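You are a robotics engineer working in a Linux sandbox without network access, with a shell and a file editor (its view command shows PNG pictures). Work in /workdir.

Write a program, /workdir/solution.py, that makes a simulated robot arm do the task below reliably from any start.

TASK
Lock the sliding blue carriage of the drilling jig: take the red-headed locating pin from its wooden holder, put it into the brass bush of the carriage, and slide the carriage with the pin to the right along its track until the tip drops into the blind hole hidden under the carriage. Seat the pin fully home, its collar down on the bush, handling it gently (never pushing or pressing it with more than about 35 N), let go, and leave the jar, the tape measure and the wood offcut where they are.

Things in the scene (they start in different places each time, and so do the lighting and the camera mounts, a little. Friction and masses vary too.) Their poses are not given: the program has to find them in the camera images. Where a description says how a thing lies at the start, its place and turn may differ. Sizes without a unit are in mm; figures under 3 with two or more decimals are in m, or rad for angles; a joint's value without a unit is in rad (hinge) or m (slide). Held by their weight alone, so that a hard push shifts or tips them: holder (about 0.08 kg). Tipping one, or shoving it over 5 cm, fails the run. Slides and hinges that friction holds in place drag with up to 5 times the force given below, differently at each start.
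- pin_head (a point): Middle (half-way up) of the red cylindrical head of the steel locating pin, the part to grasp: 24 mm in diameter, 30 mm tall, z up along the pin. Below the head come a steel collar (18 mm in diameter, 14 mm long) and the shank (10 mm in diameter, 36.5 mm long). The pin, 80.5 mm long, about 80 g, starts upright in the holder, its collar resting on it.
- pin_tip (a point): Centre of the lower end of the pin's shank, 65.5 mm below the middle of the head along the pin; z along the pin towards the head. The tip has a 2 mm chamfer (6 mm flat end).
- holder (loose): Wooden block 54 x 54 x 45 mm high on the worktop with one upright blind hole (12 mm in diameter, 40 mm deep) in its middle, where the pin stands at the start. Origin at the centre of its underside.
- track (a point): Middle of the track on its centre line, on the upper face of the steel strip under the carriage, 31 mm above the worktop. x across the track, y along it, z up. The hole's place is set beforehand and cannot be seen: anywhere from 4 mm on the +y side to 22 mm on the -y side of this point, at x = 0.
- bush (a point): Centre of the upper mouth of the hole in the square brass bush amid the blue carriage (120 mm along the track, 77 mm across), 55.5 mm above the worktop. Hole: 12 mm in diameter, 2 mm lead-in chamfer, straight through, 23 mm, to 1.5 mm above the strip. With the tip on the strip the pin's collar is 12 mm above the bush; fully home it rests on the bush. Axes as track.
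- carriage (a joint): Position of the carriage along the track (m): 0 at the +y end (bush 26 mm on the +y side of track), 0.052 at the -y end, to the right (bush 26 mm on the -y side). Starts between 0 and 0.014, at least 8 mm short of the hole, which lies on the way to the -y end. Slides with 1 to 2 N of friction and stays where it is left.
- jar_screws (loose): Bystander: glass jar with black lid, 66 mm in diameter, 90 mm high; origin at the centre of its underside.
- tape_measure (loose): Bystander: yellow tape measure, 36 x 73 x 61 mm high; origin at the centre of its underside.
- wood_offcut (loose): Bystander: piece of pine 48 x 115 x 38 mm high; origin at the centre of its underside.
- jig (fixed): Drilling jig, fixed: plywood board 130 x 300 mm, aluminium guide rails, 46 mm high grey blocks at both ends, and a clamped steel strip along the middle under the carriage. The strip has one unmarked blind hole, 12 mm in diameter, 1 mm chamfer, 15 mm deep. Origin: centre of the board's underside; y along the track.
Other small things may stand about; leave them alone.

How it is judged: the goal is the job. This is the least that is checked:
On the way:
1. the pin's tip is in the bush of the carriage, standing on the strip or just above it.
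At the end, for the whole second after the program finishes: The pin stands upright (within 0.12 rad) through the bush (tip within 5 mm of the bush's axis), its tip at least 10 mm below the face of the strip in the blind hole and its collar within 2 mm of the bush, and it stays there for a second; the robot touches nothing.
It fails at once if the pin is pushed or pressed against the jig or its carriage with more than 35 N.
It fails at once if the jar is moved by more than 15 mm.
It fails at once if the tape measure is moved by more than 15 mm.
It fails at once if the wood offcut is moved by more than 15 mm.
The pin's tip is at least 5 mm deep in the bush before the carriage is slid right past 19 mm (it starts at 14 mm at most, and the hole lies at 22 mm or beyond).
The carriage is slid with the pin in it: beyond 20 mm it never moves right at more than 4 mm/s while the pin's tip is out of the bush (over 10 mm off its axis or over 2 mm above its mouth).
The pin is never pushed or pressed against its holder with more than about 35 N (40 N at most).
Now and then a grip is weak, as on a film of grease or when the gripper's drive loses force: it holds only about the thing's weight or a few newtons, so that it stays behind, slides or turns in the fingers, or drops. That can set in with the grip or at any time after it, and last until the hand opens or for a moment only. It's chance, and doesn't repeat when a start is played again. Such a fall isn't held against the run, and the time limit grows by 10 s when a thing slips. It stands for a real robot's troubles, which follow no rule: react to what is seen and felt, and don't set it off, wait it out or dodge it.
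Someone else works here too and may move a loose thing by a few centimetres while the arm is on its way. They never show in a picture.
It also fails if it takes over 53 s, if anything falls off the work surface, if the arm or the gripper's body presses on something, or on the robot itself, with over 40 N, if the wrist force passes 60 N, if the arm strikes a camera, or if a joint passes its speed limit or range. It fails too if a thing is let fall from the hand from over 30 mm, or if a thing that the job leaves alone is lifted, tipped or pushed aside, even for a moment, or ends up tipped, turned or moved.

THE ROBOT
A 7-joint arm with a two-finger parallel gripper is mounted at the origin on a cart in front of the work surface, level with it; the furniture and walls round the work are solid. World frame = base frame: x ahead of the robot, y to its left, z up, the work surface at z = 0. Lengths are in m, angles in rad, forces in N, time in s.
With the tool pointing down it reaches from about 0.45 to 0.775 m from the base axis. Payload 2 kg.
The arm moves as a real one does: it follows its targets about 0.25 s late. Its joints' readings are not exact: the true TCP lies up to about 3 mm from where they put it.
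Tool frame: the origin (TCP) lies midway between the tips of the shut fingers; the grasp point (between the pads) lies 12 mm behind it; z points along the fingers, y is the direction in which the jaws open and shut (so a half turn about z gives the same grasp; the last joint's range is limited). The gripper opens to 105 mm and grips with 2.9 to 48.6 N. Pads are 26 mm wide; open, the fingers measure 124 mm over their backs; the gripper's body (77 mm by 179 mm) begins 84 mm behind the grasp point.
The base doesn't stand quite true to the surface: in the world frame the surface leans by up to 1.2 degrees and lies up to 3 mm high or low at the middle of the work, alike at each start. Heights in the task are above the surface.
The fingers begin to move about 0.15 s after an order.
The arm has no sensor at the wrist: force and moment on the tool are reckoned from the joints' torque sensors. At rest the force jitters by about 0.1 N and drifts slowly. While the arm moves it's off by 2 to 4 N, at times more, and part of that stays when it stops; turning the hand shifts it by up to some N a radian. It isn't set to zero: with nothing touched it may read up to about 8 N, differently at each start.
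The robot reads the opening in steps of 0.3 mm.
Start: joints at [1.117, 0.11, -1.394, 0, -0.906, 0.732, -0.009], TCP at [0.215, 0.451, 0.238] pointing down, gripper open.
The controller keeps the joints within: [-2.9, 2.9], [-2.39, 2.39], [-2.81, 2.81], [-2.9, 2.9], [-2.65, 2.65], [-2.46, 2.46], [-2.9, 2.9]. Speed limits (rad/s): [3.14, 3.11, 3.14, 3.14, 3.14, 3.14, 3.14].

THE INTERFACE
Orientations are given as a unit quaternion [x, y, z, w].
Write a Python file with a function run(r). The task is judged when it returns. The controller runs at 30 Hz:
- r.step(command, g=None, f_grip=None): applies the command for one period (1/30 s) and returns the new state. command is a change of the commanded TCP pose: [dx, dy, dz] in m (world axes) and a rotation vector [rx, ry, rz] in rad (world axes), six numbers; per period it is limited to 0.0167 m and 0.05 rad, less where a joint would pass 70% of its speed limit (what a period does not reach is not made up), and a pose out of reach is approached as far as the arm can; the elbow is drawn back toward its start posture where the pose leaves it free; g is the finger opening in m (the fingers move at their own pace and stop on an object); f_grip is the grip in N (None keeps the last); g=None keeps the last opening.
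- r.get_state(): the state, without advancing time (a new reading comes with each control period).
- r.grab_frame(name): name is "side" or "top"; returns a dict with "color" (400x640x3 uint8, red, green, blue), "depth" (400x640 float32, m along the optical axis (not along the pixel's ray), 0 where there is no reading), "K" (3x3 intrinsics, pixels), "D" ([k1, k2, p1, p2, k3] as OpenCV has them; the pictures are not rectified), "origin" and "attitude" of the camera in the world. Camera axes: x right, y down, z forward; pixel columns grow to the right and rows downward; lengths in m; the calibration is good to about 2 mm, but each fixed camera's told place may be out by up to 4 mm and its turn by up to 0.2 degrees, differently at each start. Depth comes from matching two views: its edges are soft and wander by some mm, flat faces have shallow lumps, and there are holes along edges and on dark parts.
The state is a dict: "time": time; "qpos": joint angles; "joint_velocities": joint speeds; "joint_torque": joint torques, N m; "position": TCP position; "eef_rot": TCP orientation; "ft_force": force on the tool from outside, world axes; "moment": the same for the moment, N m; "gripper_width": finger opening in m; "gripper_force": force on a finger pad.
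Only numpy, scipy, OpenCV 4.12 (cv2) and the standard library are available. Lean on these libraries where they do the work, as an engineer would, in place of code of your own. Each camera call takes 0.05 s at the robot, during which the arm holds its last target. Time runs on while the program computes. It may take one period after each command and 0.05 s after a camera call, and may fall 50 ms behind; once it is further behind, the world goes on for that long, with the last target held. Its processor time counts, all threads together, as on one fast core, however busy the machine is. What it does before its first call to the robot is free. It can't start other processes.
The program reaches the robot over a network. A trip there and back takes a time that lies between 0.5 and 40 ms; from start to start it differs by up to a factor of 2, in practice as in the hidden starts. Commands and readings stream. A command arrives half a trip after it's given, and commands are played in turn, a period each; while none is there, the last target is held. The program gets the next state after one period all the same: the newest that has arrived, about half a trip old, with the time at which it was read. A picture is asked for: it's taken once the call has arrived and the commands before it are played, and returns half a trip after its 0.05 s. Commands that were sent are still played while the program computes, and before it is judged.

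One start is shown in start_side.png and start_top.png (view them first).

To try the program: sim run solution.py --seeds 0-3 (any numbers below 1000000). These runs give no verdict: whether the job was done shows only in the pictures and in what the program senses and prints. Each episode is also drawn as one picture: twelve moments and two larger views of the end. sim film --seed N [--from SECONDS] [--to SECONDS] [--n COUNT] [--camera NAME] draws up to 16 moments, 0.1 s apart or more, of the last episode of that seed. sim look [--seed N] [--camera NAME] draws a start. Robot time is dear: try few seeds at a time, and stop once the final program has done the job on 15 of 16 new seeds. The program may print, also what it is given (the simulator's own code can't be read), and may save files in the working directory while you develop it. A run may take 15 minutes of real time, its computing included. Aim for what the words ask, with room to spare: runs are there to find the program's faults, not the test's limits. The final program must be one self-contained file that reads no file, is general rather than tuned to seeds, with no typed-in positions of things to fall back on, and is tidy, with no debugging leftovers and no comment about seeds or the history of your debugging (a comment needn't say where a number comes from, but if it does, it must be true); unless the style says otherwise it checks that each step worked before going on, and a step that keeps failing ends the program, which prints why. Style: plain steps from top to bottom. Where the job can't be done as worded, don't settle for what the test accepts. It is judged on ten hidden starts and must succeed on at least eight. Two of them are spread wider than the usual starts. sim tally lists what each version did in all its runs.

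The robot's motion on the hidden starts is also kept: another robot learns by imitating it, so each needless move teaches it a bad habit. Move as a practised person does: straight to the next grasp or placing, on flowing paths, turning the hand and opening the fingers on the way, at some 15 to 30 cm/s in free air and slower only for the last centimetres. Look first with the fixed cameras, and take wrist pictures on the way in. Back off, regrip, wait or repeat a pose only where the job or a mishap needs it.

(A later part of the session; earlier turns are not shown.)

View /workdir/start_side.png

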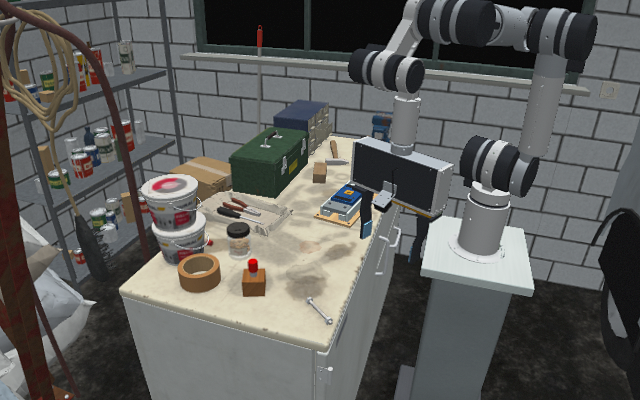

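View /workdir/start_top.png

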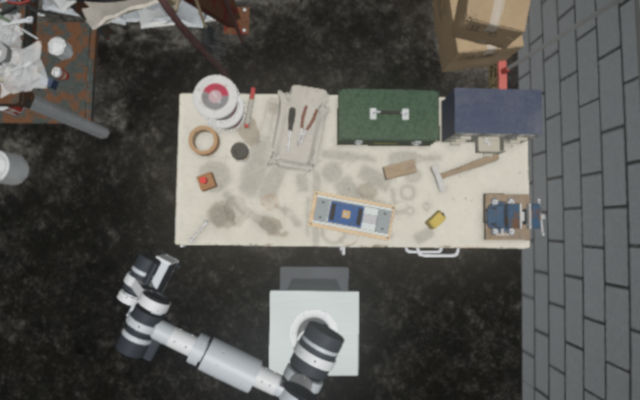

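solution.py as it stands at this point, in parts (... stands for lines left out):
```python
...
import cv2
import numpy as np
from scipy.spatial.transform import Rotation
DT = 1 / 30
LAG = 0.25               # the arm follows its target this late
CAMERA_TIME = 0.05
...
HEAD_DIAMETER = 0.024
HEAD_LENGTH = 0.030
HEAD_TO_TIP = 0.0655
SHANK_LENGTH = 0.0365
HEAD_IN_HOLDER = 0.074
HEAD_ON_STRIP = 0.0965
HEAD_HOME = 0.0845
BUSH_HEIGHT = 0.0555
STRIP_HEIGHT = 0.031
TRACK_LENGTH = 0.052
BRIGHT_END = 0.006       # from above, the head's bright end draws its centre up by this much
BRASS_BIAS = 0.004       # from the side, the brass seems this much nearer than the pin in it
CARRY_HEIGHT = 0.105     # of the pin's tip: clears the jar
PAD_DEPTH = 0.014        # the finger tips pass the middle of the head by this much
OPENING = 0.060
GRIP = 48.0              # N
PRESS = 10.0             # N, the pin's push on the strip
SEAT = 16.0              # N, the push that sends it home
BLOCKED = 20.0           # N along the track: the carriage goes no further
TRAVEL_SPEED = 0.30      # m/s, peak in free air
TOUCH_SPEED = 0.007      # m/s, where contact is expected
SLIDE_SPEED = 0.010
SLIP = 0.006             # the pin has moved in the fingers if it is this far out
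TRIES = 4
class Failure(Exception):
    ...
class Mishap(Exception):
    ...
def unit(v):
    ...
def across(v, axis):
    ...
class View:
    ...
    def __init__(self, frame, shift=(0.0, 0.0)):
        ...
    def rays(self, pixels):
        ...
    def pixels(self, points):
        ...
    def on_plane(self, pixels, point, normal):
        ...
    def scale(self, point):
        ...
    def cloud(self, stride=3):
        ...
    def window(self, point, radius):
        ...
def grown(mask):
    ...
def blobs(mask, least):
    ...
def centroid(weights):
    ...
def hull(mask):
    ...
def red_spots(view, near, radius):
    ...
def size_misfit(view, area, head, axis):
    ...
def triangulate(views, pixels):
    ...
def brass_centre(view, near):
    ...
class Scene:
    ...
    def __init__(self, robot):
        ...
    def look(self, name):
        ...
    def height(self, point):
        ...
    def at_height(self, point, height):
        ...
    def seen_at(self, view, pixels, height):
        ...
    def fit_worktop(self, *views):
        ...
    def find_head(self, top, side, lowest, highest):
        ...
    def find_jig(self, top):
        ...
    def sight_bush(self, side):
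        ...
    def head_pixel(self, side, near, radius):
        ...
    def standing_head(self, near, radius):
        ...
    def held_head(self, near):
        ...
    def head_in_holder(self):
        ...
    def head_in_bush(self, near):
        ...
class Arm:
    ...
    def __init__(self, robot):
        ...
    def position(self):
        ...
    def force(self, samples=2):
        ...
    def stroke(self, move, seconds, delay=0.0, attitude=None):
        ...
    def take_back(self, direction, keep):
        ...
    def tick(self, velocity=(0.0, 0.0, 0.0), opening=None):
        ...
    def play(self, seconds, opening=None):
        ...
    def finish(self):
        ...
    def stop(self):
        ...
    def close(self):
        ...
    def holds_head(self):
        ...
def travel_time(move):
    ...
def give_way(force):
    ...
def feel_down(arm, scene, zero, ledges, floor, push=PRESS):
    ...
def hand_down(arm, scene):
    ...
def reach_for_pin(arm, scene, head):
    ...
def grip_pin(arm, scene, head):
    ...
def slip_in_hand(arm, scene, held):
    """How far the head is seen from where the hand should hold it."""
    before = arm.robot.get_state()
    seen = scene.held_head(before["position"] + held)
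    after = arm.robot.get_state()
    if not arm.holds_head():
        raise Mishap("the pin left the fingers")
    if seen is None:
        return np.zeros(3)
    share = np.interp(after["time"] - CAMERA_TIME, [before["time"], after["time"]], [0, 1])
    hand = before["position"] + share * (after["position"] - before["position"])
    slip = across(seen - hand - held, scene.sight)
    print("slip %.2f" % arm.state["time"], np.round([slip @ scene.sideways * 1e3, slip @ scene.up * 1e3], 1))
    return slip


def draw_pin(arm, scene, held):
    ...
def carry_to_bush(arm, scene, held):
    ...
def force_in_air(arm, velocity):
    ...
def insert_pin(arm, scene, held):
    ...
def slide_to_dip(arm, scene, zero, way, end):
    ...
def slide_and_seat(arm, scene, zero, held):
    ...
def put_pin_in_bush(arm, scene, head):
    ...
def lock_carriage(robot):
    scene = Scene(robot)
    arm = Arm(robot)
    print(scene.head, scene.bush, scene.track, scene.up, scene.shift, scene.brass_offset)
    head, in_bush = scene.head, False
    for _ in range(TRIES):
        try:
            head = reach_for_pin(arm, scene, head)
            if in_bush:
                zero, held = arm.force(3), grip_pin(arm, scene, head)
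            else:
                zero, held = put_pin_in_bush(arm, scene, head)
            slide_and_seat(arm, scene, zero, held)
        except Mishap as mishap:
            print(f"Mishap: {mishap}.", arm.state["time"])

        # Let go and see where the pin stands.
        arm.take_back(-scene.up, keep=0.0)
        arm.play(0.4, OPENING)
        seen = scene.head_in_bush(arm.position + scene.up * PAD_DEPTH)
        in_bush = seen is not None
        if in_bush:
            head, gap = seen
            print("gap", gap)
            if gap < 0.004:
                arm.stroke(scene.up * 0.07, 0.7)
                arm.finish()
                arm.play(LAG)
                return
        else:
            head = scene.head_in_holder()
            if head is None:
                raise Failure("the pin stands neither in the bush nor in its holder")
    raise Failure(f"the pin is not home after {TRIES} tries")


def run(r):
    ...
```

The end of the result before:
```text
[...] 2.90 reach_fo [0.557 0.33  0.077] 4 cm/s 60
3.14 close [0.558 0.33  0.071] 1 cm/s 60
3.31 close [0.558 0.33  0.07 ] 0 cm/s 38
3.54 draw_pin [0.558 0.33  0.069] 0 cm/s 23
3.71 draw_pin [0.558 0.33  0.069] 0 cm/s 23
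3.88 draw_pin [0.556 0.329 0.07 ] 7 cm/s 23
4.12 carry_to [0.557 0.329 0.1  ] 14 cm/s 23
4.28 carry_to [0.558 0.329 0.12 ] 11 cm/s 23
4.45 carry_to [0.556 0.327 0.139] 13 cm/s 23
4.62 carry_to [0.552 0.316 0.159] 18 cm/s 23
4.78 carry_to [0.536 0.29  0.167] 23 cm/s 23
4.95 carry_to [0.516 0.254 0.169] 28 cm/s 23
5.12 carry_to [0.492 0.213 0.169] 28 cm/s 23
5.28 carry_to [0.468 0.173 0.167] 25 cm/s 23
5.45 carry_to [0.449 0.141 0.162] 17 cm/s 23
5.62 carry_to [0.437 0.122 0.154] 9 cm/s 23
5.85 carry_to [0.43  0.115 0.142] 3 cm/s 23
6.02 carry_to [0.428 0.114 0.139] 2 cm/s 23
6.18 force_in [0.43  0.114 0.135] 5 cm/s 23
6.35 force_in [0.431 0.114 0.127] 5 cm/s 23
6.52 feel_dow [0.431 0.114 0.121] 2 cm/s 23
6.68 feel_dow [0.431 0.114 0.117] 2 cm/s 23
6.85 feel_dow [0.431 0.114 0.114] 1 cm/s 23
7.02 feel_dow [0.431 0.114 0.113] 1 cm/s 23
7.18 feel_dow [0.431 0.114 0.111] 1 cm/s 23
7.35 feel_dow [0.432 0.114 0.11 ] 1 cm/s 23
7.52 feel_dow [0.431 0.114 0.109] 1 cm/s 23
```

```bash
cd /workdir; cp solution.py dev/dbg.py; python3 - <<'E'
import re
s=open('solution.py').read()
s=re.sub(r'^ *print\((scene\.head|"(grip|slip|insert|sinks|seat|gap|depth)).*\n','',s,flags=re.M)
s=s.replace('print(f"Mishap: {mishap}.", arm.state["time"])','print(f"Mishap: {mishap}.")')
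s=s.replace('''    slip = across(seen - hand - held, scene.sight)
    return slip
''','''    return across(seen - hand - held, scene.sight)
''')
open('solution.py','w').write(s)
E
cat solution.py
```

```text
"""Lock the carriage of the drilling jig with the locating pin.

The top camera gives the way from the pin to the bush. The side camera, which
looks between the jaws, tells where the pin sits in the hand. The strip and the
hidden hole are found by touch.
"""
import cv2
import numpy as np
from scipy.spatial.transform import Rotation

DT = 1 / 30
LAG = 0.25               # the arm follows its target this late
CAMERA_TIME = 0.05

# Sizes from the task (m). Heights are above the worktop.
HEAD_DIAMETER = 0.024
HEAD_LENGTH = 0.030
HEAD_TO_TIP = 0.0655
SHANK_LENGTH = 0.0365
HEAD_IN_HOLDER = 0.074
HEAD_ON_STRIP = 0.0965
HEAD_HOME = 0.0845
BUSH_HEIGHT = 0.0555
STRIP_HEIGHT = 0.031
TRACK_LENGTH = 0.052

BRIGHT_END = 0.006       # from above, the head's bright end draws its centre up by this much
BRASS_BIAS = 0.004       # from the side, the brass seems this much nearer than the pin in it
CARRY_HEIGHT = 0.105     # of the pin's tip: clears the jar
PAD_DEPTH = 0.014        # the finger tips pass the middle of the head by this much
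OPENING = 0.060
GRIP = 48.0              # N
PRESS = 10.0             # N, the pin's push on the strip
SEAT = 16.0              # N, the push that sends it home
BLOCKED = 20.0           # N along the track: the carriage goes no further
TRAVEL_SPEED = 0.30      # m/s, peak in free air
TOUCH_SPEED = 0.007      # m/s, where contact is expected
SLIDE_SPEED = 0.010
SLIP = 0.006             # the pin has moved in the fingers if it is this far out
TRIES = 4


class Failure(Exception):
    """The job cannot go on."""


class Mishap(Exception):
    """A step went wrong; the pin has to be found and gripped anew."""


def unit(v):
    return v / np.linalg.norm(v)


def across(v, axis):
    """The part of v at right angles to a unit axis."""
    return v - axis * (v @ axis)


# ---------------------------------------------------------------- seeing

class View:
    """One picture with its camera model; shift (pixels) corrects the camera's aim."""

    def __init__(self, frame, shift=(0.0, 0.0)):
        self.color, self.depth = frame["color"], frame["depth"]
        self.K, self.D = np.asarray(frame["K"]), np.asarray(frame["D"])
        self.origin = np.asarray(frame["origin"])
        self.axes = Rotation.from_quat(frame["attitude"]).as_matrix()
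        self.shift = np.asarray(shift)

    def rays(self, pixels):
        """World directions through pixels, scaled to unit depth."""
        pixels = np.asarray(pixels, float).reshape(-1, 1, 2) - self.shift
        flat = cv2.undistortPoints(pixels, self.K, self.D)[:, 0]
        return np.c_[flat, np.ones(len(flat))] @ self.axes.T

    def pixels(self, points):
        local = (np.atleast_2d(points) - self.origin) @ self.axes
        return cv2.projectPoints(local, np.zeros(3), np.zeros(3), self.K, self.D)[0][:, 0] + self.shift

    def on_plane(self, pixels, point, normal):
        rays = self.rays(pixels)
        return self.origin + rays * ((point - self.origin) @ normal / (rays @ normal))[:, None]

    def scale(self, point):
        """Pixels per metre at a point."""
        return self.K[0, 0] / ((point - self.origin) @ self.axes[:, 2])

    def cloud(self, stride=3):
        v, u = np.nonzero(self.depth[::stride, ::stride])
        v, u = v * stride, u * stride
        return self.origin + self.rays(np.c_[u, v]) * self.depth[v, u][:, None]

    def window(self, point, radius):
        """The colours within a radius (m) of a point, and the window's corner pixel."""
        centre, half = self.pixels(point)[0], radius * self.scale(point)
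        u0, v0 = np.clip(centre - half, 0, np.array(self.color.shape[1::-1]) - 2).astype(int)
        u1, v1 = np.maximum(centre + half, (u0, v0)).astype(int) + 2
        return self.color[v0:v1, u0:u1].astype(np.float32), np.array([u0, v0])


def grown(mask):
    return cv2.dilate(mask.astype(np.uint8), np.ones((3, 3), np.uint8)) > 0


def blobs(mask, least):
    count, labels, stats, _ = cv2.connectedComponentsWithStats(mask.astype(np.uint8))
    return [labels == i for i in range(1, count) if stats[i, cv2.CC_STAT_AREA] >= least]


def centroid(weights):
    m = cv2.moments(weights.astype(np.float32))
    return np.array([m["m10"], m["m01"]]) / m["m00"]


def hull(mask):
    outline = cv2.convexHull(cv2.findNonZero(mask.astype(np.uint8)))
    return cv2.fillConvexPoly(np.zeros(mask.shape, np.uint8), outline, 1) > 0


def red_spots(view, near, radius):
    """Centre pixel and area of each red patch round a point."""
    color, corner = view.window(near, radius)
    warm, yellow = color[..., 0] - color[..., 1], color[..., 1] - color[..., 2]
    red = warm - 1.15 * np.maximum(yellow, 0)      # about nil on wood, and untouched by white glare
    spots = []
    for blob in blobs((red > 20) & (red > 0.35 * warm), 12):
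        weights = np.clip(red / np.percentile(red[blob], 40), 0, 1) * grown(blob)
        spots.append((corner + centroid(weights), weights.sum()))
    return spots


def size_misfit(view, area, head, axis):
    """Log ratio of a patch's area to that of the pin's head at a given place."""
    cos = abs(unit(head - view.origin) @ axis)
    outline = HEAD_DIAMETER * (np.pi / 4 * HEAD_DIAMETER * cos + HEAD_LENGTH * np.sqrt(1 - cos ** 2))
    return abs(np.log(area / (outline * view.scale(head) ** 2)))


def triangulate(views, pixels):
    """The point nearest to the pixels' rays, and by how much they miss each other."""
    rays = [unit(view.rays(pixel)[0]) for view, pixel in zip(views, pixels)]
    blocks = [np.eye(3) - np.outer(ray, ray) for ray in rays]
    point = np.linalg.solve(sum(blocks), sum(b @ view.origin for b, view in zip(blocks, views)))
    return point, sum(np.linalg.norm(b @ (point - view.origin)) for b, view in zip(blocks, views))


def brass_centre(view, near):
    """Centre pixel of the bush's square, or None unless blue shows all round it."""
    color, corner = view.window(near, 0.04)
    yellow = color[..., 0] - color[..., 2]
    for blob in blobs(yellow > 30, 15):
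        square = hull(blob)
        inside = grown(square)
        ring = grown(inside) & ~inside
        if ring.any() and np.mean(yellow[ring] < -35) > 0.85:
            blue, brass = np.median(yellow[ring]), np.percentile(yellow[blob], 75)
            weights = np.clip((yellow - blue) / (brass - blue), 0, 1) * inside
            weights[~grown(~square)] = 1
            return corner + centroid(weights)
    return None


class Scene:
    """What the two fixed cameras tell about the worktop, the pin and the jig."""

    def __init__(self, robot):
        self.robot = robot
        self.shift = {"top": np.zeros(2), "side": np.zeros(2)}
        top, side = self.look("top"), self.look("side")
        self.fit_worktop(top, side)

        # Each camera's aim is corrected so that both agree on where the pin is.
        found = self.find_head(top, side, HEAD_IN_HOLDER - 0.015, HEAD_IN_HOLDER + 0.015)
        if found is None:
            raise Failure("no pin is seen standing in its holder")
        head, pixels = found
        self.head = self.at_height(head, HEAD_IN_HOLDER)
        top.shift = self.shift["top"] = pixels[0] - top.pixels(self.head + self.up * BRIGHT_END)[0]
        side.shift = self.shift["side"] = pixels[1] - side.pixels(self.head)[0]

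        self.find_jig(top)
        self.sight = unit(across(self.bush - side.origin, self.up))
        self.sideways = np.cross(self.up, self.sight)
        self.bush_sighted, self.brass_offset = False, np.zeros(3)
        self.sight_bush(side)

    def look(self, name):
        return View(self.robot.grab_frame(name), self.shift[name])

    def height(self, point):
        return (point - self.middle) @ self.up

    def at_height(self, point, height):
        return point + self.up * (height - self.height(point))

    def seen_at(self, view, pixels, height):
        return view.on_plane(pixels, self.middle + self.up * height, self.up)

    def fit_worktop(self, *views):
        """Fit a plane to the depth readings near z = 0 within the arm's reach."""
        planes = []
        for view in views:
            points = view.cloud()
            reach = np.hypot(points[:, 0], points[:, 1])
            points = points[(abs(points[:, 2]) < 0.025) & (reach > 0.35) & (reach < 0.7) & (points[:, 0] > 0.3)]
            if len(points) < 200:
                raise Failure("the worktop is not seen")
            design = np.c_[points[:, :2], np.ones(len(points))]
            flat = np.ones(len(points), bool)
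            for _ in range(12):
                plane = np.linalg.lstsq(design[flat], points[flat, 2], rcond=None)[0]
                error = points[:, 2] - design @ plane
                flat = abs(error) < 2 * 1.48 * np.median(abs(error[flat]))
            planes.append((plane, points[flat, :2].mean(axis=0)))
        plane, middle = (np.mean(part, axis=0) for part in zip(*planes))
        self.up = unit(np.r_[-plane[:2], 1])
        self.middle = np.r_[middle, plane @ np.r_[middle, 1]]

    def find_head(self, top, side, lowest, highest):
        """The head-sized red thing that both cameras see between two heights, and its pixels."""
        best, best_misfit = None, 2.5
        side_spots = red_spots(side, self.middle, 0.6)
        for top_pixel, top_area in red_spots(top, self.middle, 0.55):
            for side_pixel, side_area in side_spots:
                head, miss = triangulate((top, side), (top_pixel, side_pixel))
                if lowest < self.height(head) < highest and np.hypot(*head[:2]) < 0.82:
                    misfit = (miss / 0.012 + 2 * size_misfit(top, top_area, head, self.up)
                              + 2 * size_misfit(side, side_area, head, self.up))
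                    if misfit < best_misfit:
                        best, best_misfit = (head, (top_pixel, side_pixel)), misfit
        return best

    def find_jig(self, top):
        """The bush is the brass square amid blue; the track runs along the carriage."""
        color, corner = top.window(self.middle, 0.5)
        for blob in blobs(color[..., 2] > 1.35 * color[..., 0] + 15, 200):
            guess = self.seen_at(top, corner + centroid(hull(blob)), BUSH_HEIGHT)[0]
            pixel = brass_centre(top, guess)
            if pixel is None:
                continue
            self.bush = self.seen_at(top, pixel, BUSH_HEIGHT)[0]
            body = hull(blob)
            edge = np.percentile(color[..., 0][grown(grown(body)) & ~grown(body)], 50)
            fill = np.median(color[..., 0][blob])
            weights = np.clip((edge - color[..., 0]) / (edge - fill), 0, 1) * grown(body)
            weights[~grown(~body)] = 1
            v, u = np.nonzero(weights)
            points = self.seen_at(top, corner + np.c_[u, v], BUSH_HEIGHT)
            axis = np.linalg.eigh(np.cov(points.T, aweights=weights[v, u]))[1][:, -1]
            self.track = -axis * np.sign(axis[1])
            return
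        raise Failure("the carriage and its bush are not seen")

    def sight_bush(self, side):
        """Put the bush on the side camera's line of sight, as soon as the hand leaves it clear."""
        pixel = None if self.bush_sighted else brass_centre(side, self.bush)
        if pixel is not None:
            seen = self.seen_at(side, pixel, BUSH_HEIGHT)[0] + self.sight * BRASS_BIAS
            self.bush = self.bush + self.sideways * ((seen - self.bush) @ self.sideways)
            self.bush_sighted, self.brass_offset = True, seen - self.bush

    def head_pixel(self, side, near, radius):
        """Where the side camera sees the pin's head round a point, or None."""
        self.sight_bush(side)
        centre = side.pixels(near)[0]
        spots = [(np.linalg.norm(pixel - centre), tuple(pixel)) for pixel, area in red_spots(side, near, radius)
                 if size_misfit(side, area, near, self.up) < 0.6]
        return np.array(min(spots)[1]) if spots else None

    def standing_head(self, near, radius):
        """The head as the side camera sees it now, given that its height is known."""
        side = self.look("side")
        pixel = self.head_pixel(side, near, radius)
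        return None if pixel is None else side.on_plane(pixel, near, self.up)[0]

    def held_head(self, near):
        """The head as the side camera sees it now, given that its distance is known."""
        side = self.look("side")
        pixel = self.head_pixel(side, near, 0.06)
        return None if pixel is None else side.on_plane(pixel, near, self.sight)[0]

    def head_in_holder(self):
        """The head of a pin that stands in its holder, by colour and by depth; else None."""
        side = self.look("side")
        pixel = self.head_pixel(side, self.head, 0.10)
        if pixel is None:
            return None
        head = self.seen_at(side, pixel, HEAD_IN_HOLDER)[0]
        u, v = np.round(pixel).astype(int)
        depths = side.depth[v - 2:v + 3, u - 2:u + 3]
        expected = (head - side.origin) @ side.axes[:, 2] - HEAD_DIAMETER / 2
        if depths.any() and abs(np.median(depths[depths > 0]) - expected) > 0.03:
            return None
        return head

    def head_in_bush(self, near):
        """The head of a pin that stands in the bush and the gap under its collar; else None."""
        side = self.look("side")
        pixel = self.head_pixel(side, near, 0.06)
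        if pixel is None:
            return None
        guess = self.at_height(self.seen_at(side, pixel, (HEAD_ON_STRIP + HEAD_HOME) / 2)[0], BUSH_HEIGHT)
        color, corner = side.window(guess, 0.025)
        v, u = np.nonzero(color[..., 1] - color[..., 2] > 28)
        if len(u) < 8:
            return None
        spots = self.seen_at(side, corner + np.c_[u, v], BUSH_HEIGHT) - guess
        on_carriage = abs(spots @ np.cross(self.up, self.track)) < 0.025
        brass = np.zeros(color.shape[:2], bool)
        brass[v, u] = on_carriage & (abs(spots @ self.track) < 0.035) & (color[v, u, 1] > 0.6 * color[v, u, 0])
        if brass.sum() < 8:
            return None
        bush = self.seen_at(side, corner + centroid(hull(brass)), BUSH_HEIGHT)[0] + self.sight * BRASS_BIAS
        over_bush = side.on_plane(pixel, bush, self.sight)[0]
        if (np.linalg.norm(bush - self.bush - self.track * TRACK_LENGTH / 2) > TRACK_LENGTH / 2 + 0.02
                or np.linalg.norm(across(over_bush - bush, self.up)) > 0.008
                or not -0.005 < self.height(over_bush) - HEAD_HOME < 0.02):
            return None
        head = side.on_plane(pixel, bush - self.brass_offset, self.sight)[0]
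        return head, self.height(over_bush) - HEAD_HOME


# ---------------------------------------------------------------- moving

class Arm:
    """Moves the hand by smooth strokes, which may overlap to make one flowing path."""

    def __init__(self, robot):
        self.robot = robot
        self.state = robot.get_state()
        self.target = np.array(self.state["position"])     # as commanded so far
        self.goal = self.target.copy()                     # once all strokes are played
        self.attitude = Rotation.from_quat(self.state["eef_rot"])
        self.strokes = []
        self.forces = [np.array(self.state["ft_force"])]

    @property
    def position(self):
        return np.array(self.robot.get_state()["position"])

    def force(self, samples=2):
        return np.mean(self.forces[-samples:], axis=0)

    def stroke(self, move, seconds, delay=0.0, attitude=None):
        """Queue a move, and a turn to a new attitude, to begin after a delay."""
        turn = np.zeros(3)
        if attitude is not None:
            turn, self.attitude = (attitude * self.attitude.inv()).as_rotvec(), attitude
        ease = (1 - np.cos(np.linspace(0, np.pi, max(round(seconds / DT), 1) + 1))) / 2
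        shares = [0.0] * round(delay / DT) + list(np.diff(ease))
        self.strokes.append((np.r_[move, turn], shares))
        self.goal = self.goal + move

    def take_back(self, direction, keep):
        """Stop short: withdraw the way that the lagging arm has yet to go in a direction."""
        self.stroke(-direction * np.clip((self.goal - self.position) @ direction - keep, 0, 0.012), DT)

    def tick(self, velocity=(0.0, 0.0, 0.0), opening=None):
        """Play one period of the strokes, with a velocity on top."""
        command = np.r_[np.multiply(velocity, DT), 0, 0, 0]
        self.goal = self.goal + command[:3]
        for motion, shares in self.strokes:
            command += motion * shares.pop(0)
        self.strokes = [stroke for stroke in self.strokes if stroke[1]]
        self.state = self.robot.step(command, opening, GRIP)
        self.target = self.target + command[:3]
        self.forces.append(np.array(self.state["ft_force"]))

    def play(self, seconds, opening=None):
        for _ in range(round(seconds / DT)):
            self.tick(opening=opening)

    def finish(self):
        while self.strokes:
            self.tick()

    def stop(self):
        self.strokes, self.goal = [], self.target
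        self.play(LAG)

    def close(self):
        """Close the fingers; True once they press firmly on something as thick as the head."""
        for _ in range(round(1.0 / DT)):
            self.tick(opening=0.0)
            if self.state["gripper_force"] > 0.8 * GRIP:
                return self.holds_head()
        return False

    def holds_head(self):
        return abs(self.state["gripper_width"] - HEAD_DIAMETER) < 0.003


def travel_time(move):
    return max(0.5, np.pi / 2 * np.linalg.norm(move) / TRAVEL_SPEED)


def give_way(force):
    """Velocity that yields to a force, beyond what may be error in its reading."""
    size = np.linalg.norm(force)
    return force / max(size, 1.0) * np.clip(0.001 * (size - 3), 0, 0.012)


def feel_down(arm, scene, zero, ledges, floor, push=PRESS):
    """Lower the pin, yielding sideways, until it rests on something (True) or is down at a floor.

    Ledges and floor are heights of the TCP; it is slowest where it may meet a ledge.
    """
    up = scene.up
    heights, touched = [], False
    for _ in range(round(7 / DT)):
        height, target = scene.height(arm.position), scene.height(arm.goal)
        force = arm.force() - zero
        load = force @ up
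        if height < floor:
            break
        room = min(max(target - ledge, ledge - height, 0) for ledge in ledges)
        sink = np.clip(4 * room, TOUCH_SPEED, 0.022)
        if target < min(ledges) - 0.004:
            sink = TOUCH_SPEED / 2
        if load > 5:
            sink = min(sink, 0.0005 * (push - load))
            if not touched:
                arm.take_back(-up, keep=0.001)
        touched = load > (3 if touched else 5)
        # Short of the lowest ledge the pin may only be binding: push harder and yield for longer.
        arrived = height < min(ledges) + 0.001
        heights = heights + [height] if load > (PRESS if arrived else push) - 4 else []
        patience = 5 if arrived or load > push + 4 or np.linalg.norm(across(force, up)) < 6 else 20
        if len(heights) > patience and heights[-patience] - height < 0.0002:
            return True
        arm.tick(give_way(across(force, up)) - up * sink)
    return False


# ---------------------------------------------------------------- the steps

def hand_down(arm, scene):
    """The hand square to the worktop, turned so that the side camera sees between the jaws."""
    jaws = scene.sideways * np.sign(scene.sideways @ arm.attitude.apply([0, 1, 0]))
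    return Rotation.from_matrix(np.c_[np.cross(jaws, -scene.up), jaws, -scene.up])


def reach_for_pin(arm, scene, head):
    """Bring the open fingers round the head, following it if it has been moved. Returns the head."""
    up = scene.up
    if np.linalg.norm(across(head - arm.goal, up)) > 0.015:
        rise = (head - arm.goal) @ up + 0.04
        if rise > 0:
            arm.stroke(up * rise, 0.5)
            arm.play(0.5)
        move = head + up * 0.04 - arm.goal
        seconds = travel_time(move)
        arm.stroke(move, seconds, attitude=hand_down(arm, scene))
        arm.play(seconds - 0.15, OPENING)
        seen = scene.standing_head(head, 0.10)
        if seen is None:
            raise Mishap("the pin is no longer where it was")
        if np.linalg.norm(seen - head) > 0.008:
            arm.stroke(seen - head, 0.5)
            arm.play(0.5)
        head = seen
    move = head - up * PAD_DEPTH - arm.goal
    arm.stroke(move, max(0.4, np.linalg.norm(move) / 0.07))
    arm.finish()
    arm.play(0.1)
    return head


def grip_pin(arm, scene, head):
    """Close the fingers on the upright head. Returns its place relative to the TCP."""
    before = scene.standing_head(head, 0.06)
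    if before is None or np.linalg.norm(before - head) > 0.008:
        raise Mishap("the pin was moved as the hand came down")
    if not arm.close():
        raise Mishap("the fingers have no firm hold of the head")
    after = scene.standing_head(head, 0.04)
    if after is None:
        raise Mishap("the head is not seen between the fingers")
    return before + scene.sideways * ((after - before) @ scene.sideways) - arm.position


def slip_in_hand(arm, scene, held):
    """How far the head is seen from where the hand should hold it."""
    before = arm.robot.get_state()
    seen = scene.held_head(before["position"] + held)
    after = arm.robot.get_state()
    if not arm.holds_head():
        raise Mishap("the pin left the fingers")
    if seen is None:
        return np.zeros(3)
    share = np.interp(after["time"] - CAMERA_TIME, [before["time"], after["time"]], [0, 1])
    hand = before["position"] + share * (after["position"] - before["position"])
    return across(seen - hand - held, scene.sight)


def draw_pin(arm, scene, held):
    """Start lifting the pin out of its holder; put it back if it does not keep up with the hand."""
    up = scene.up
    start, zero = arm.goal, arm.force(4)
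    arm.stroke(up * (CARRY_HEIGHT - scene.height(start + held - up * HEAD_TO_TIP)), 1.0)
    arm.play(0.55)
    try:
        slipped = np.linalg.norm(slip_in_hand(arm, scene, held)) > SLIP
    except Mishap:
        arm.stop()
        raise
    if slipped:
        arm.stop()
        seat = scene.height(start) - slip_in_hand(arm, scene, held) @ up
        feel_down(arm, scene, zero, [seat + SHANK_LENGTH, seat], seat + 0.002)
        raise Mishap("the pin slipped while it was drawn")


def carry_to_bush(arm, scene, held):
    """Bring the tip to just above the bush. Returns the head's place in the hand as seen there."""
    up = scene.up
    move = across(scene.bush - held - arm.goal, up)
    seconds = travel_time(move)
    arm.stroke(move, seconds, delay=0.1)
    arm.stroke(up * (BUSH_HEIGHT + 0.027 - CARRY_HEIGHT), 0.7, delay=seconds - 0.4)
    while arm.strokes:
        arm.tick()
        if not arm.holds_head():
            arm.stop()
            raise Mishap("the pin fell from the fingers")
    slip = slip_in_hand(arm, scene, held)
    held = held + slip - up * max(slip @ up, 0)        # a hanging pin can only slip down
    arm.stroke(scene.bush + up * (HEAD_TO_TIP + 0.008) - held - arm.goal, 0.5)
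    arm.play(0.4)
    return held


def force_in_air(arm, velocity):
    """The force reading with nothing touched."""
    for _ in range(8):
        arm.tick(velocity)
    return arm.force(5)


def insert_pin(arm, scene, held):
    """Lower the pin through the bush onto the strip.

    Returns the force reading without contact, and the head's place in the hand.
    """
    up = scene.up
    zero = force_in_air(arm, -up * 0.012)
    # The side camera is blind to a lean of the pin along its line of sight: try both ways.
    for aside in (0.0, 0.005, -0.005, None):
        reach = HEAD_TO_TIP - held @ up
        rests = feel_down(arm, scene, zero, [BUSH_HEIGHT - 0.002 + reach, STRIP_HEIGHT + 0.001 + reach],
                          STRIP_HEIGHT - 0.008 + reach)
        held = held + slip_in_hand(arm, scene, held)
        depth = BUSH_HEIGHT + HEAD_TO_TIP - scene.height(arm.position + held)
        if depth > 0.012:
            if not rests:
                raise Mishap("the pin slides in the fingers when pressed")
            return zero, held
        if aside is None:
            break
        print("The tip missed the bush's hole; trying again.")
        seen = scene.standing_head(scene.at_height(arm.position + held, BUSH_HEIGHT + HEAD_TO_TIP), 0.04)
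        if seen is None:
            raise Mishap("the pin left the fingers")
        held = seen - arm.position
        move = scene.bush + scene.brass_offset + scene.sight * aside + up * (HEAD_TO_TIP + 0.007) - held - arm.goal
        arm.stroke(up * (move @ up), 0.4)
        arm.stroke(across(move, up), 0.4, delay=0.4)
        arm.finish()
        arm.play(LAG)
    raise Failure("the pin does not go into the bush")


def slide_to_dip(arm, scene, zero, way, end):
    """Push the carriage with the pin pressed on the strip, until the tip dips (True) or is stopped."""
    up = scene.up
    heights = []
    arm.stroke(way * 0.003, 0.2)
    for _ in range(round(8 / DT)):
        height, force = scene.height(arm.position), arm.force() - zero
        load = force @ up
        heights.append(height)
        dip = max(heights[-20:]) - height
        dipped = dip > 0.001 or (dip > 0.0003 and load < PRESS - 3)
        if dipped or -force @ way > BLOCKED or (arm.position - end) @ way > 0:
            arm.take_back(way, keep=0.001)     # or the arm springs on past the hole
            return dipped
        advance = SLIDE_SPEED * np.clip((load - 2) / 3, 0, 1)
        sink = 0.0003 * (PRESS - load)
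        arm.tick(way * advance - up * sink + give_way(across(across(force, up), way)))
    raise Mishap("the carriage does not move on")


def slide_and_seat(arm, scene, zero, held):
    """Slide the carriage to the right; wherever the tip dips, try to press the pin home."""
    track = scene.track
    strip = scene.height(arm.position)
    seat = strip - (HEAD_ON_STRIP - HEAD_HOME)
    first = scene.bush - held
    last = first + track * (TRACK_LENGTH + 0.01)
    way, end = track, last
    for _ in range(8):
        dipped = slide_to_dip(arm, scene, zero, way, end)
        stop = arm.position
        feel_down(arm, scene, zero, [scene.height(stop) - 0.001, seat], seat - 0.002, SEAT)
        if scene.height(arm.position) < strip - 0.004:
            return
        if np.linalg.norm(slip_in_hand(arm, scene, held)) > SLIP / 2:
            raise Mishap("the pin has slipped in the fingers")
        if dipped and (arm.position - stop) @ way > 0.0045:
            print("The tip has run past the hole; going back.")
            way, end = -way, stop - way * 0.003
        elif not dipped and ((stop - end) @ way > 0 or (stop - first) @ way > TRACK_LENGTH - 0.016):
            print("No hole this way; searching the other way.")
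            way, end = (-track, first) if way @ track > 0 else (track, last)
    raise Mishap("the pin has not found the hole")


def put_pin_in_bush(arm, scene, head):
    """From the holder onto the strip. Returns the force reading without contact and the hold."""
    gripped = grip_pin(arm, scene, head)
    scene.head = arm.position + gripped
    draw_pin(arm, scene, gripped)
    held = carry_to_bush(arm, scene, gripped)
    zero, held = insert_pin(arm, scene, held)
    if abs((held - gripped) @ scene.up) > SLIP:
        raise Mishap("the pin slipped on the way")
    return zero, held


def lock_carriage(robot):
    scene = Scene(robot)
    arm = Arm(robot)
    head, in_bush = scene.head, False
    for _ in range(TRIES):
        try:
            head = reach_for_pin(arm, scene, head)
            if in_bush:
                zero, held = arm.force(3), grip_pin(arm, scene, head)
            else:
                zero, held = put_pin_in_bush(arm, scene, head)
            slide_and_seat(arm, scene, zero, held)
        except Mishap as mishap:
            print(f"Mishap: {mishap}.")

        # Let go and see where the pin stands.
        arm.take_back(-scene.up, keep=0.0)
        arm.play(0.4, OPENING)
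        seen = scene.head_in_bush(arm.position + scene.up * PAD_DEPTH)
        in_bush = seen is not None
        if in_bush:
            head, gap = seen
            if gap < 0.004:
                arm.stroke(scene.up * 0.07, 0.7)
                arm.finish()
                arm.play(LAG)
                return
        else:
            head = scene.head_in_holder()
            if head is None:
                raise Failure("the pin stands neither in the bush nor in its holder")
    raise Failure(f"the pin is not home after {TRIES} tries")


def run(r):
    try:
        lock_carriage(r)
        print("The pin is home and the carriage is locked.")
    except Failure as failure:
        print(f"Stopped: {failure}.")
```

```bash
cd /workdir; python3 - <<'E'
s=open('solution.py').read()
def rep(a,b):
    global s
    assert a in s,a
    s=s.replace(a,b)
rep("self.find_head(top, side, HEAD_IN_HOLDER - 0.015, HEAD_IN_HOLDER + 0.015)","self.find_head(top, side)")
rep('''    def find_head(self, top, side, lowest, highest):
        """The head-sized red thing that both cameras see between two heights, and its pixels."""''','''    def find_head(self, top, side):
        """The head-sized red thing that both cameras see at the holder's height, and its pixels."""''')
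rep("if lowest < self.height(head) < highest and np.hypot(*head[:2]) < 0.82:","if abs(self.height(head) - HEAD_IN_HOLDER) < 0.02 and np.hypot(*head[:2]) < 0.82:")
rep("np.percentile(color[..., 0][grown(grown(body)) & ~grown(body)], 50)","np.median(color[..., 0][grown(grown(body)) & ~grown(body)])")
rep("@ scene.up) > SLIP:\n        raise Mishap(\"the pin slipped on","@ scene.up) > 1.5 * SLIP:     # seen from two places, so less exact\n        raise Mishap(\"the pin slipped on")
rep("        self.sight = unit(","        # Level directions at the bush: along the side camera's line of sight, and across it.\n        self.sight = unit(")
rep('''        """Put the bush on the side camera's line of sight, as soon as the hand leaves it clear."""''','''        """Put the bush on the side camera's line of sight, as soon as the hand leaves it clear.

        What the two cameras still disagree by, along that line, is kept as brass_offset.
        """''')
rep('''"""How far the head is seen from where the hand should hold it."""''','''"""How far the head is seen from where the hand should hold it; nil if it is felt but not seen."""''')
rep("    # The side camera is blind to a lean of the pin along its line of sight: try both ways.\n","    # After a miss, aim anew by the side camera; then a little to either side of that along its\n    # line of sight, where it cannot see the pin lean.\n")
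rep("        move = scene.bush + scene.brass_offset + scene.sight * aside + up * (HEAD_TO_TIP + 0.007) - held - arm.goal\n","        aim = scene.bush + scene.brass_offset + scene.sight * aside\n        move = aim + up * (HEAD_TO_TIP + 0.007) - held - arm.goal\n")
rep("CAMERA_TIME = 0.05\n","CAMERA_TIME = 0.05       # a picture takes this long\n")
rep("SLIDE_SPEED = 0.010\n","SLIDE_SPEED = 0.010      # m/s along the track\n")
open('solution.py','w').write(s)
E
sim run solution.py --seeds 100-107 | grep -v printed
```

```text
seed 100: ran (16.77 s)
  peaks (forces smoothed over 0.04 s; joint_speed as a share of its limit): {'wrist_N': 21.57, 'joint_speed': 0.34}
    The pin is home and the carriage is locked.
seed 101: ran (17.55 s)
  peaks (forces smoothed over 0.04 s; joint_speed as a share of its limit): {'wrist_N': 18.98, 'joint_speed': 0.34}
    The pin is home and the carriage is locked.
seed 102: ran (18.67 s)
  peaks (forces smoothed over 0.04 s; joint_speed as a share of its limit): {'wrist_N': 19.0, 'joint_speed': 0.31}
    The pin is home and the carriage is locked.
seed 103: ran (18.95 s)
  peaks (forces smoothed over 0.04 s; joint_speed as a share of its limit): {'wrist_N': 21.79, 'joint_speed': 0.34}
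    The pin is home and the carriage is locked.
seed 104: ran (18.1 s)
  peaks (forces smoothed over 0.04 s; joint_speed as a share of its limit): {'wrist_N': 20.91, 'joint_speed': 0.32}
    The pin is home and the carriage is locked.
seed 105: ran (18.57 s)
  peaks (forces smoothed over 0.04 s; joint_speed as a share of its limit): {'wrist_N': 12.43, 'joint_speed': 0.34}
    The pin is home and the carriage is locked.
seed 106: ran (21.24 s)
  peaks (forces smoothed over 0.04 s; joint_speed as a share of its limit): {'wrist_N': 17.46, 'joint_speed': 0.35}
    The pin is home and the carriage is locked.
seed 107: ran (15.5 s)
  peaks (forces smoothed over 0.04 s; joint_speed as a share of its limit): {'wrist_N': 13.74, 'joint_speed': 0.4}
    The pin is home and the carriage is locked.
seed 100 drawn, picture: /workdir/pics/film_54_100.png
seed 101 drawn, picture: /workdir/pics/film_54_101.png
seed 102 drawn, picture: /workdir/pics/film_54_102.png
seed 103 drawn, picture: /workdir/pics/film_54_103.png
seed 104 drawn, picture: /workdir/pics/film_54_104.png
seed 105 drawn, picture: /workdir/pics/film_54_105.png
seed 106 drawn, picture: /workdir/pics/film_54_106.png
seed 107 drawn, picture: /workdir/pics/film_54_107.png
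8 run
```

```bash
cd /workdir; sim run solution.py --seeds 108-115 | grep -v "printed\|drawn"; python3 - <<'E'
import cv2,glob,numpy as np
ims=[]
for s in range(100,116):
    im=cv2.imread(sorted(glob.glob(f'pics/film_*_{s}.png'))[-1]); c=cv2.resize(im[820:1000,790:990],None,fx=2.3,fy=2.3,interpolation=cv2.INTER_CUBIC)
    cv2.putText(c,str(s),(5,25),0,.8,(0,255,255),2); ims.append(c)
cv2.imwrite('dev/a.png',np.vstack([np.hstack(ims[i:i+4]) for i in range(0,16,4)]))
E
sim tally
```

View /workdir/dev/a.png

```text
seed 108: ran (17.57 s)
  peaks (forces smoothed over 0.04 s; joint_speed as a share of its limit): {'wrist_N': 18.49, 'joint_speed': 0.35}
    The pin is home and the carriage is locked.
seed 109: ran (18.04 s)
  peaks (forces smoothed over 0.04 s; joint_speed as a share of its limit): {'wrist_N': 17.84, 'joint_speed': 0.4}
    The pin is home and the carriage is locked.
seed 110: ran (18.45 s)
  peaks (forces smoothed over 0.04 s; joint_speed as a share of its limit): {'wrist_N': 15.86, 'joint_speed': 0.37}
    The pin is home and the carriage is locked.
seed 111: ran (16.67 s)
  peaks (forces smoothed over 0.04 s; joint_speed as a share of its limit): {'wrist_N': 21.37, 'joint_speed': 0.37}
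    The pin is home and the carriage is locked.
seed 112: ran (21.93 s)
  peaks (forces smoothed over 0.04 s; joint_speed as a share of its limit): {'wrist_N': 19.91, 'joint_speed': 0.36}
    Mishap: the pin left the fingers.
    The pin is home and the carriage is locked.
seed 113: ran (20.31 s)
  peaks (forces smoothed over 0.04 s; joint_speed as a share of its limit): {'wrist_N': 14.93, 'joint_speed': 0.32}
    The pin is home and the carriage is locked.
seed 114: ran (20.24 s)
  peaks (forces smoothed over 0.04 s; joint_speed as a share of its limit): {'wrist_N': 22.23, 'joint_speed': 0.33}
    The pin is home and the carriage is locked.
seed 115: ran (19.33 s)
  peaks (forces smoothed over 0.04 s; joint_speed as a share of its limit): {'wrist_N': 24.83, 'joint_speed': 0.42}
    The pin is home and the carriage is locked.
8 run
version 1, dev/probe.py: 4 runs, on seeds 0-3; peak wrist force 0 N, highest fall 0 mm, largest shift of a thing to be left alone 0 mm
version 2, dev/exp1.py: 1 runs, on seeds 0; peak wrist force 16 N, highest fall 0 mm, largest shift of a thing to be left alone 1 mm
version 3, dev/t.py: 3 runs, on seeds 0-2; peak wrist force 29 N, highest fall 1 mm, largest shift of a thing to be left alone 5 mm
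version 4, dev/t.py: 4 runs, on seeds 0-3; peak wrist force 40 N, highest fall 0 mm, largest shift of a thing to be left alone 6 mm
version 5, dev/t.py: 6 runs, on seeds 1,4-8; peak wrist force 33 N, highest fall 0 mm, largest shift of a thing to be left alone 1 mm
version 6, dev/t.py: 2 runs, on seeds 4,6; peak wrist force 23 N, highest fall 0 mm, largest shift of a thing to be left alone 0 mm
version 7, dev/t.py: 4 runs, on seeds 4-7; peak wrist force 21 N, highest fall 0 mm, largest shift of a thing to be left alone 1 mm
version 8, dev/t.py: 4 runs, on seeds 0-3; peak wrist force 2 N, highest fall 86 mm, largest shift of a thing to be left alone 6 mm
version 9, dev/t.py: 6 runs, on seeds 0-5; peak wrist force 26 N, highest fall 0 mm, largest shift of a thing to be left alone 15 mm
version 10, dev/t.py: 4 runs, on seeds 0,3-5; peak wrist force 31 N, highest fall 0 mm, largest shift of a thing to be left alone 3 mm
version 11, dev/t.py: 8 runs, on seeds 10-17; peak wrist force 22 N, highest fall 0 mm, largest shift of a thing to be left alone 3 mm
version 12, solution.py as it stands: 16 runs, on seeds 100-115; peak wrist force 25 N, highest fall 0 mm, largest shift of a thing to be left alone 3 mm
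```

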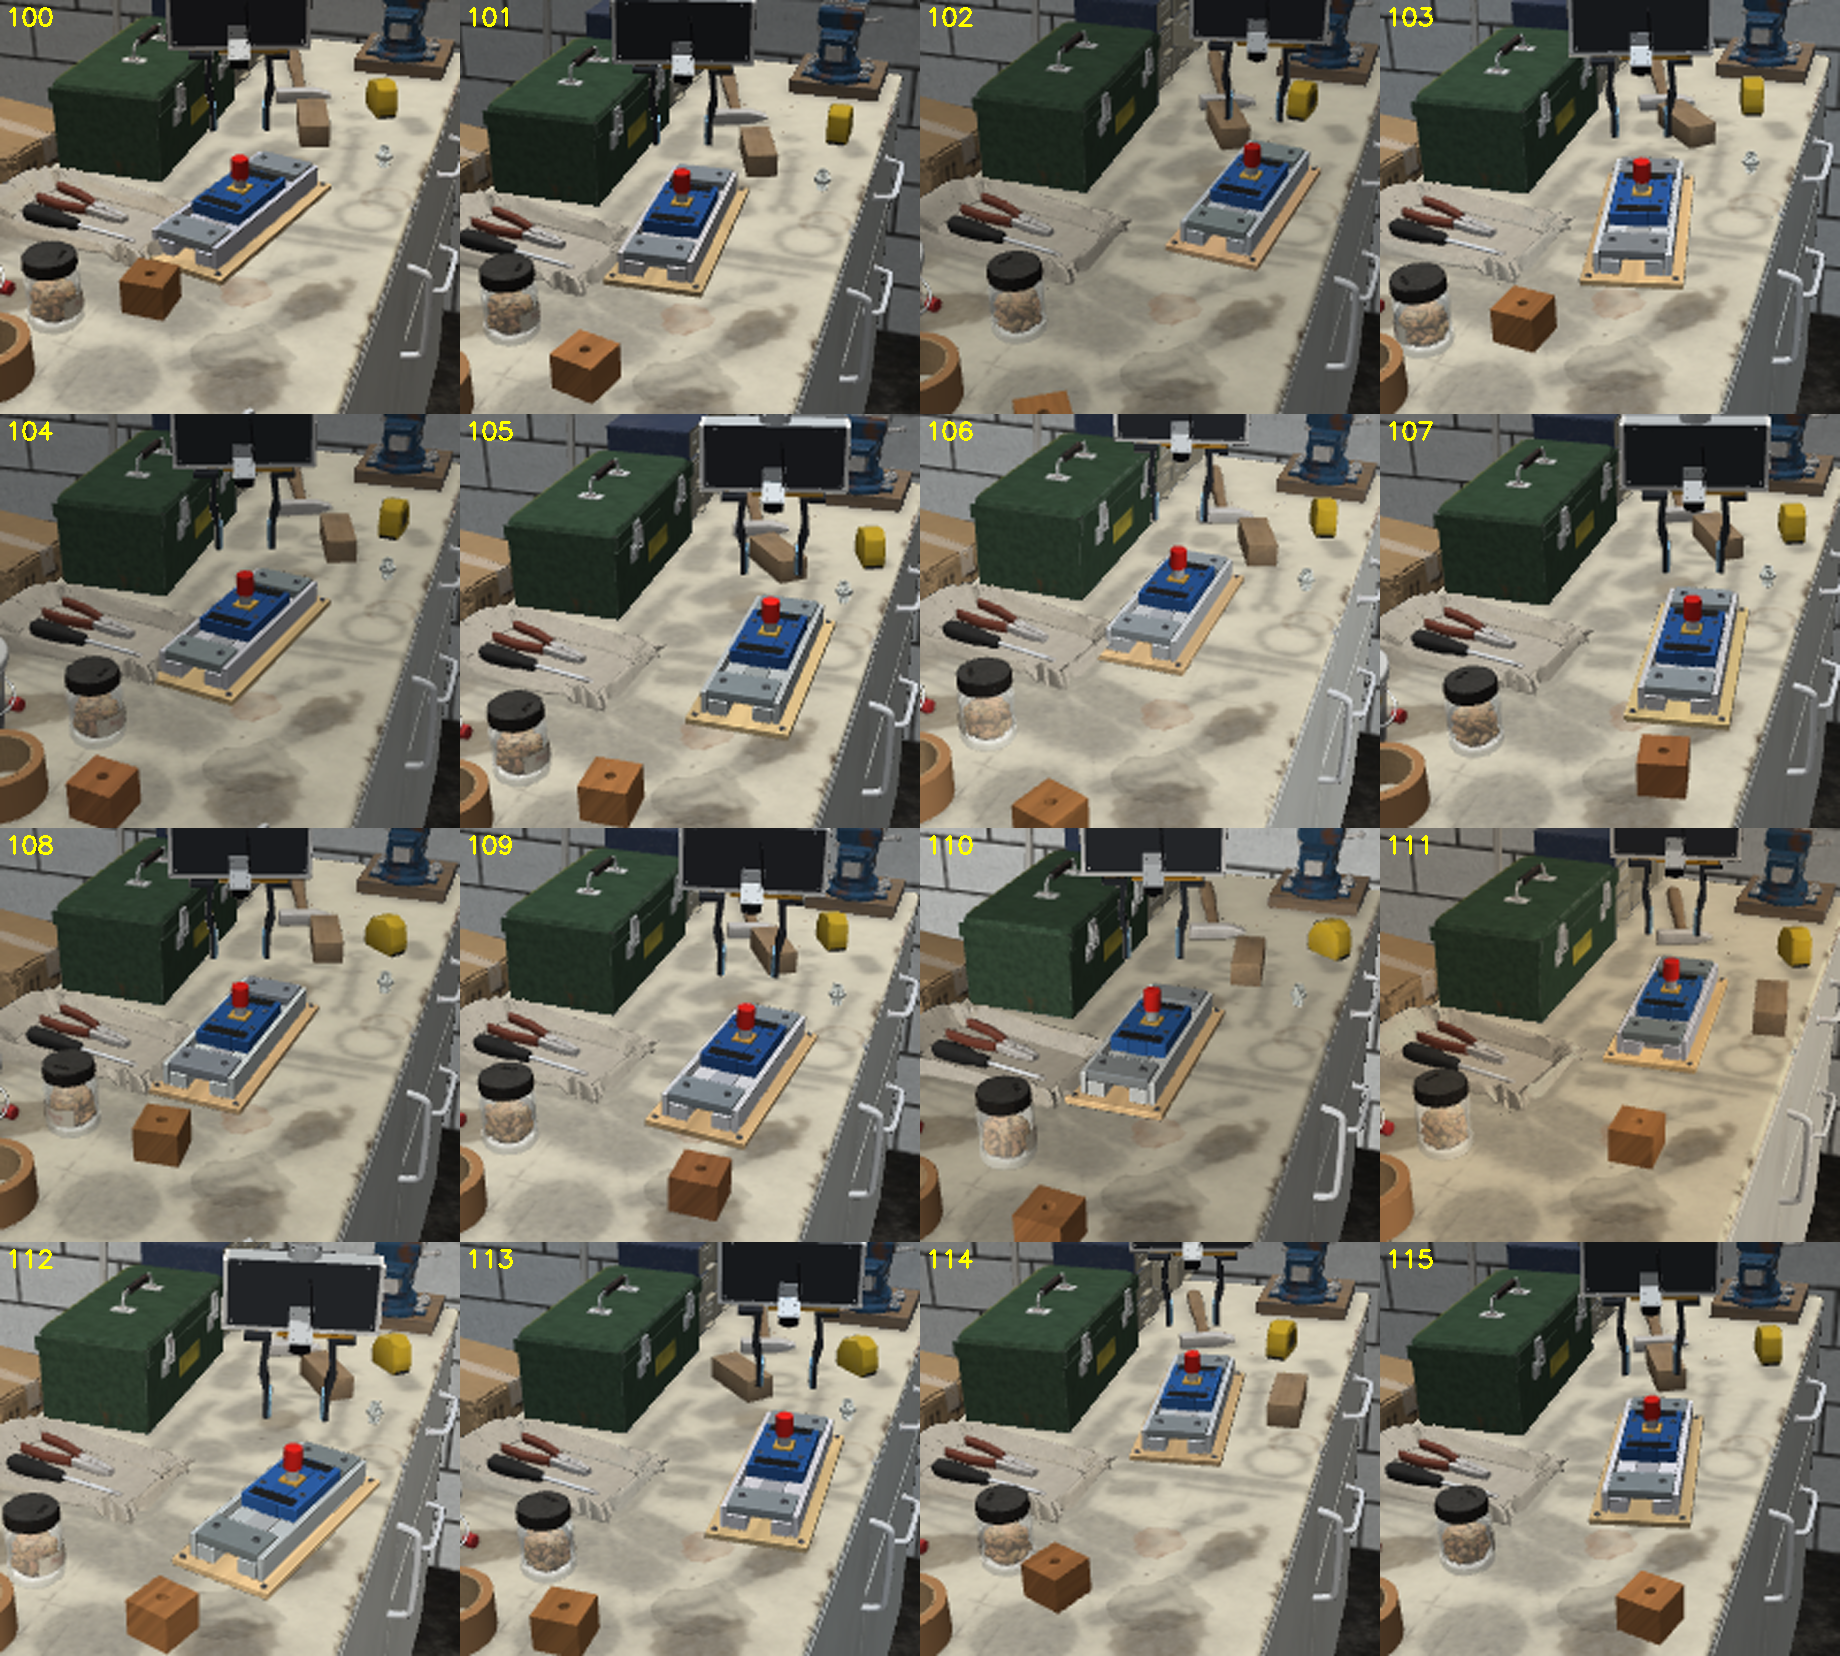

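```bash
cd /workdir; sim run solution.py --seeds 10; sim film --seed 112 --from 3 --to 8 --n 12 --camera side
```

```text
seed 10: ran (18.47 s)
  peaks (forces smoothed over 0.04 s; joint_speed as a share of its limit): {'wrist_N': 20.35, 'joint_speed': 0.41}
  printed:
    The pin is home and the carriage is locked.
seed 10 drawn, picture: /workdir/pics/film_63_10.png
1 run
picture: /workdir/pics/part_0_112.png
```

View /workdir/pics/part_0_112.png

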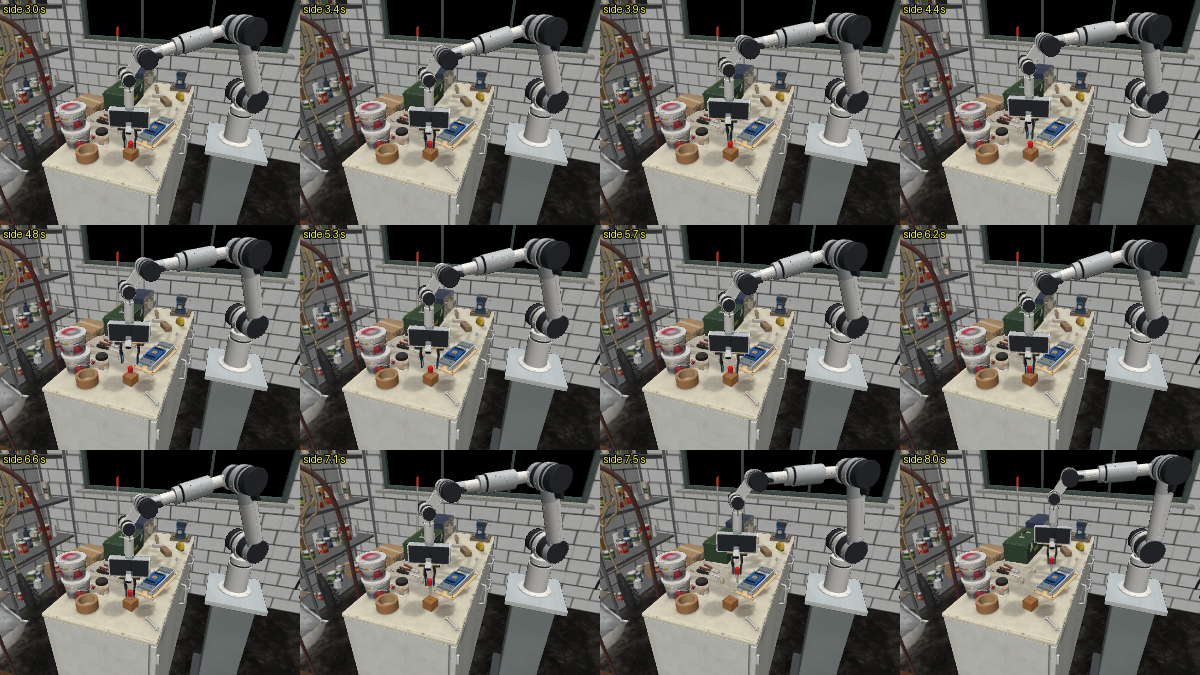

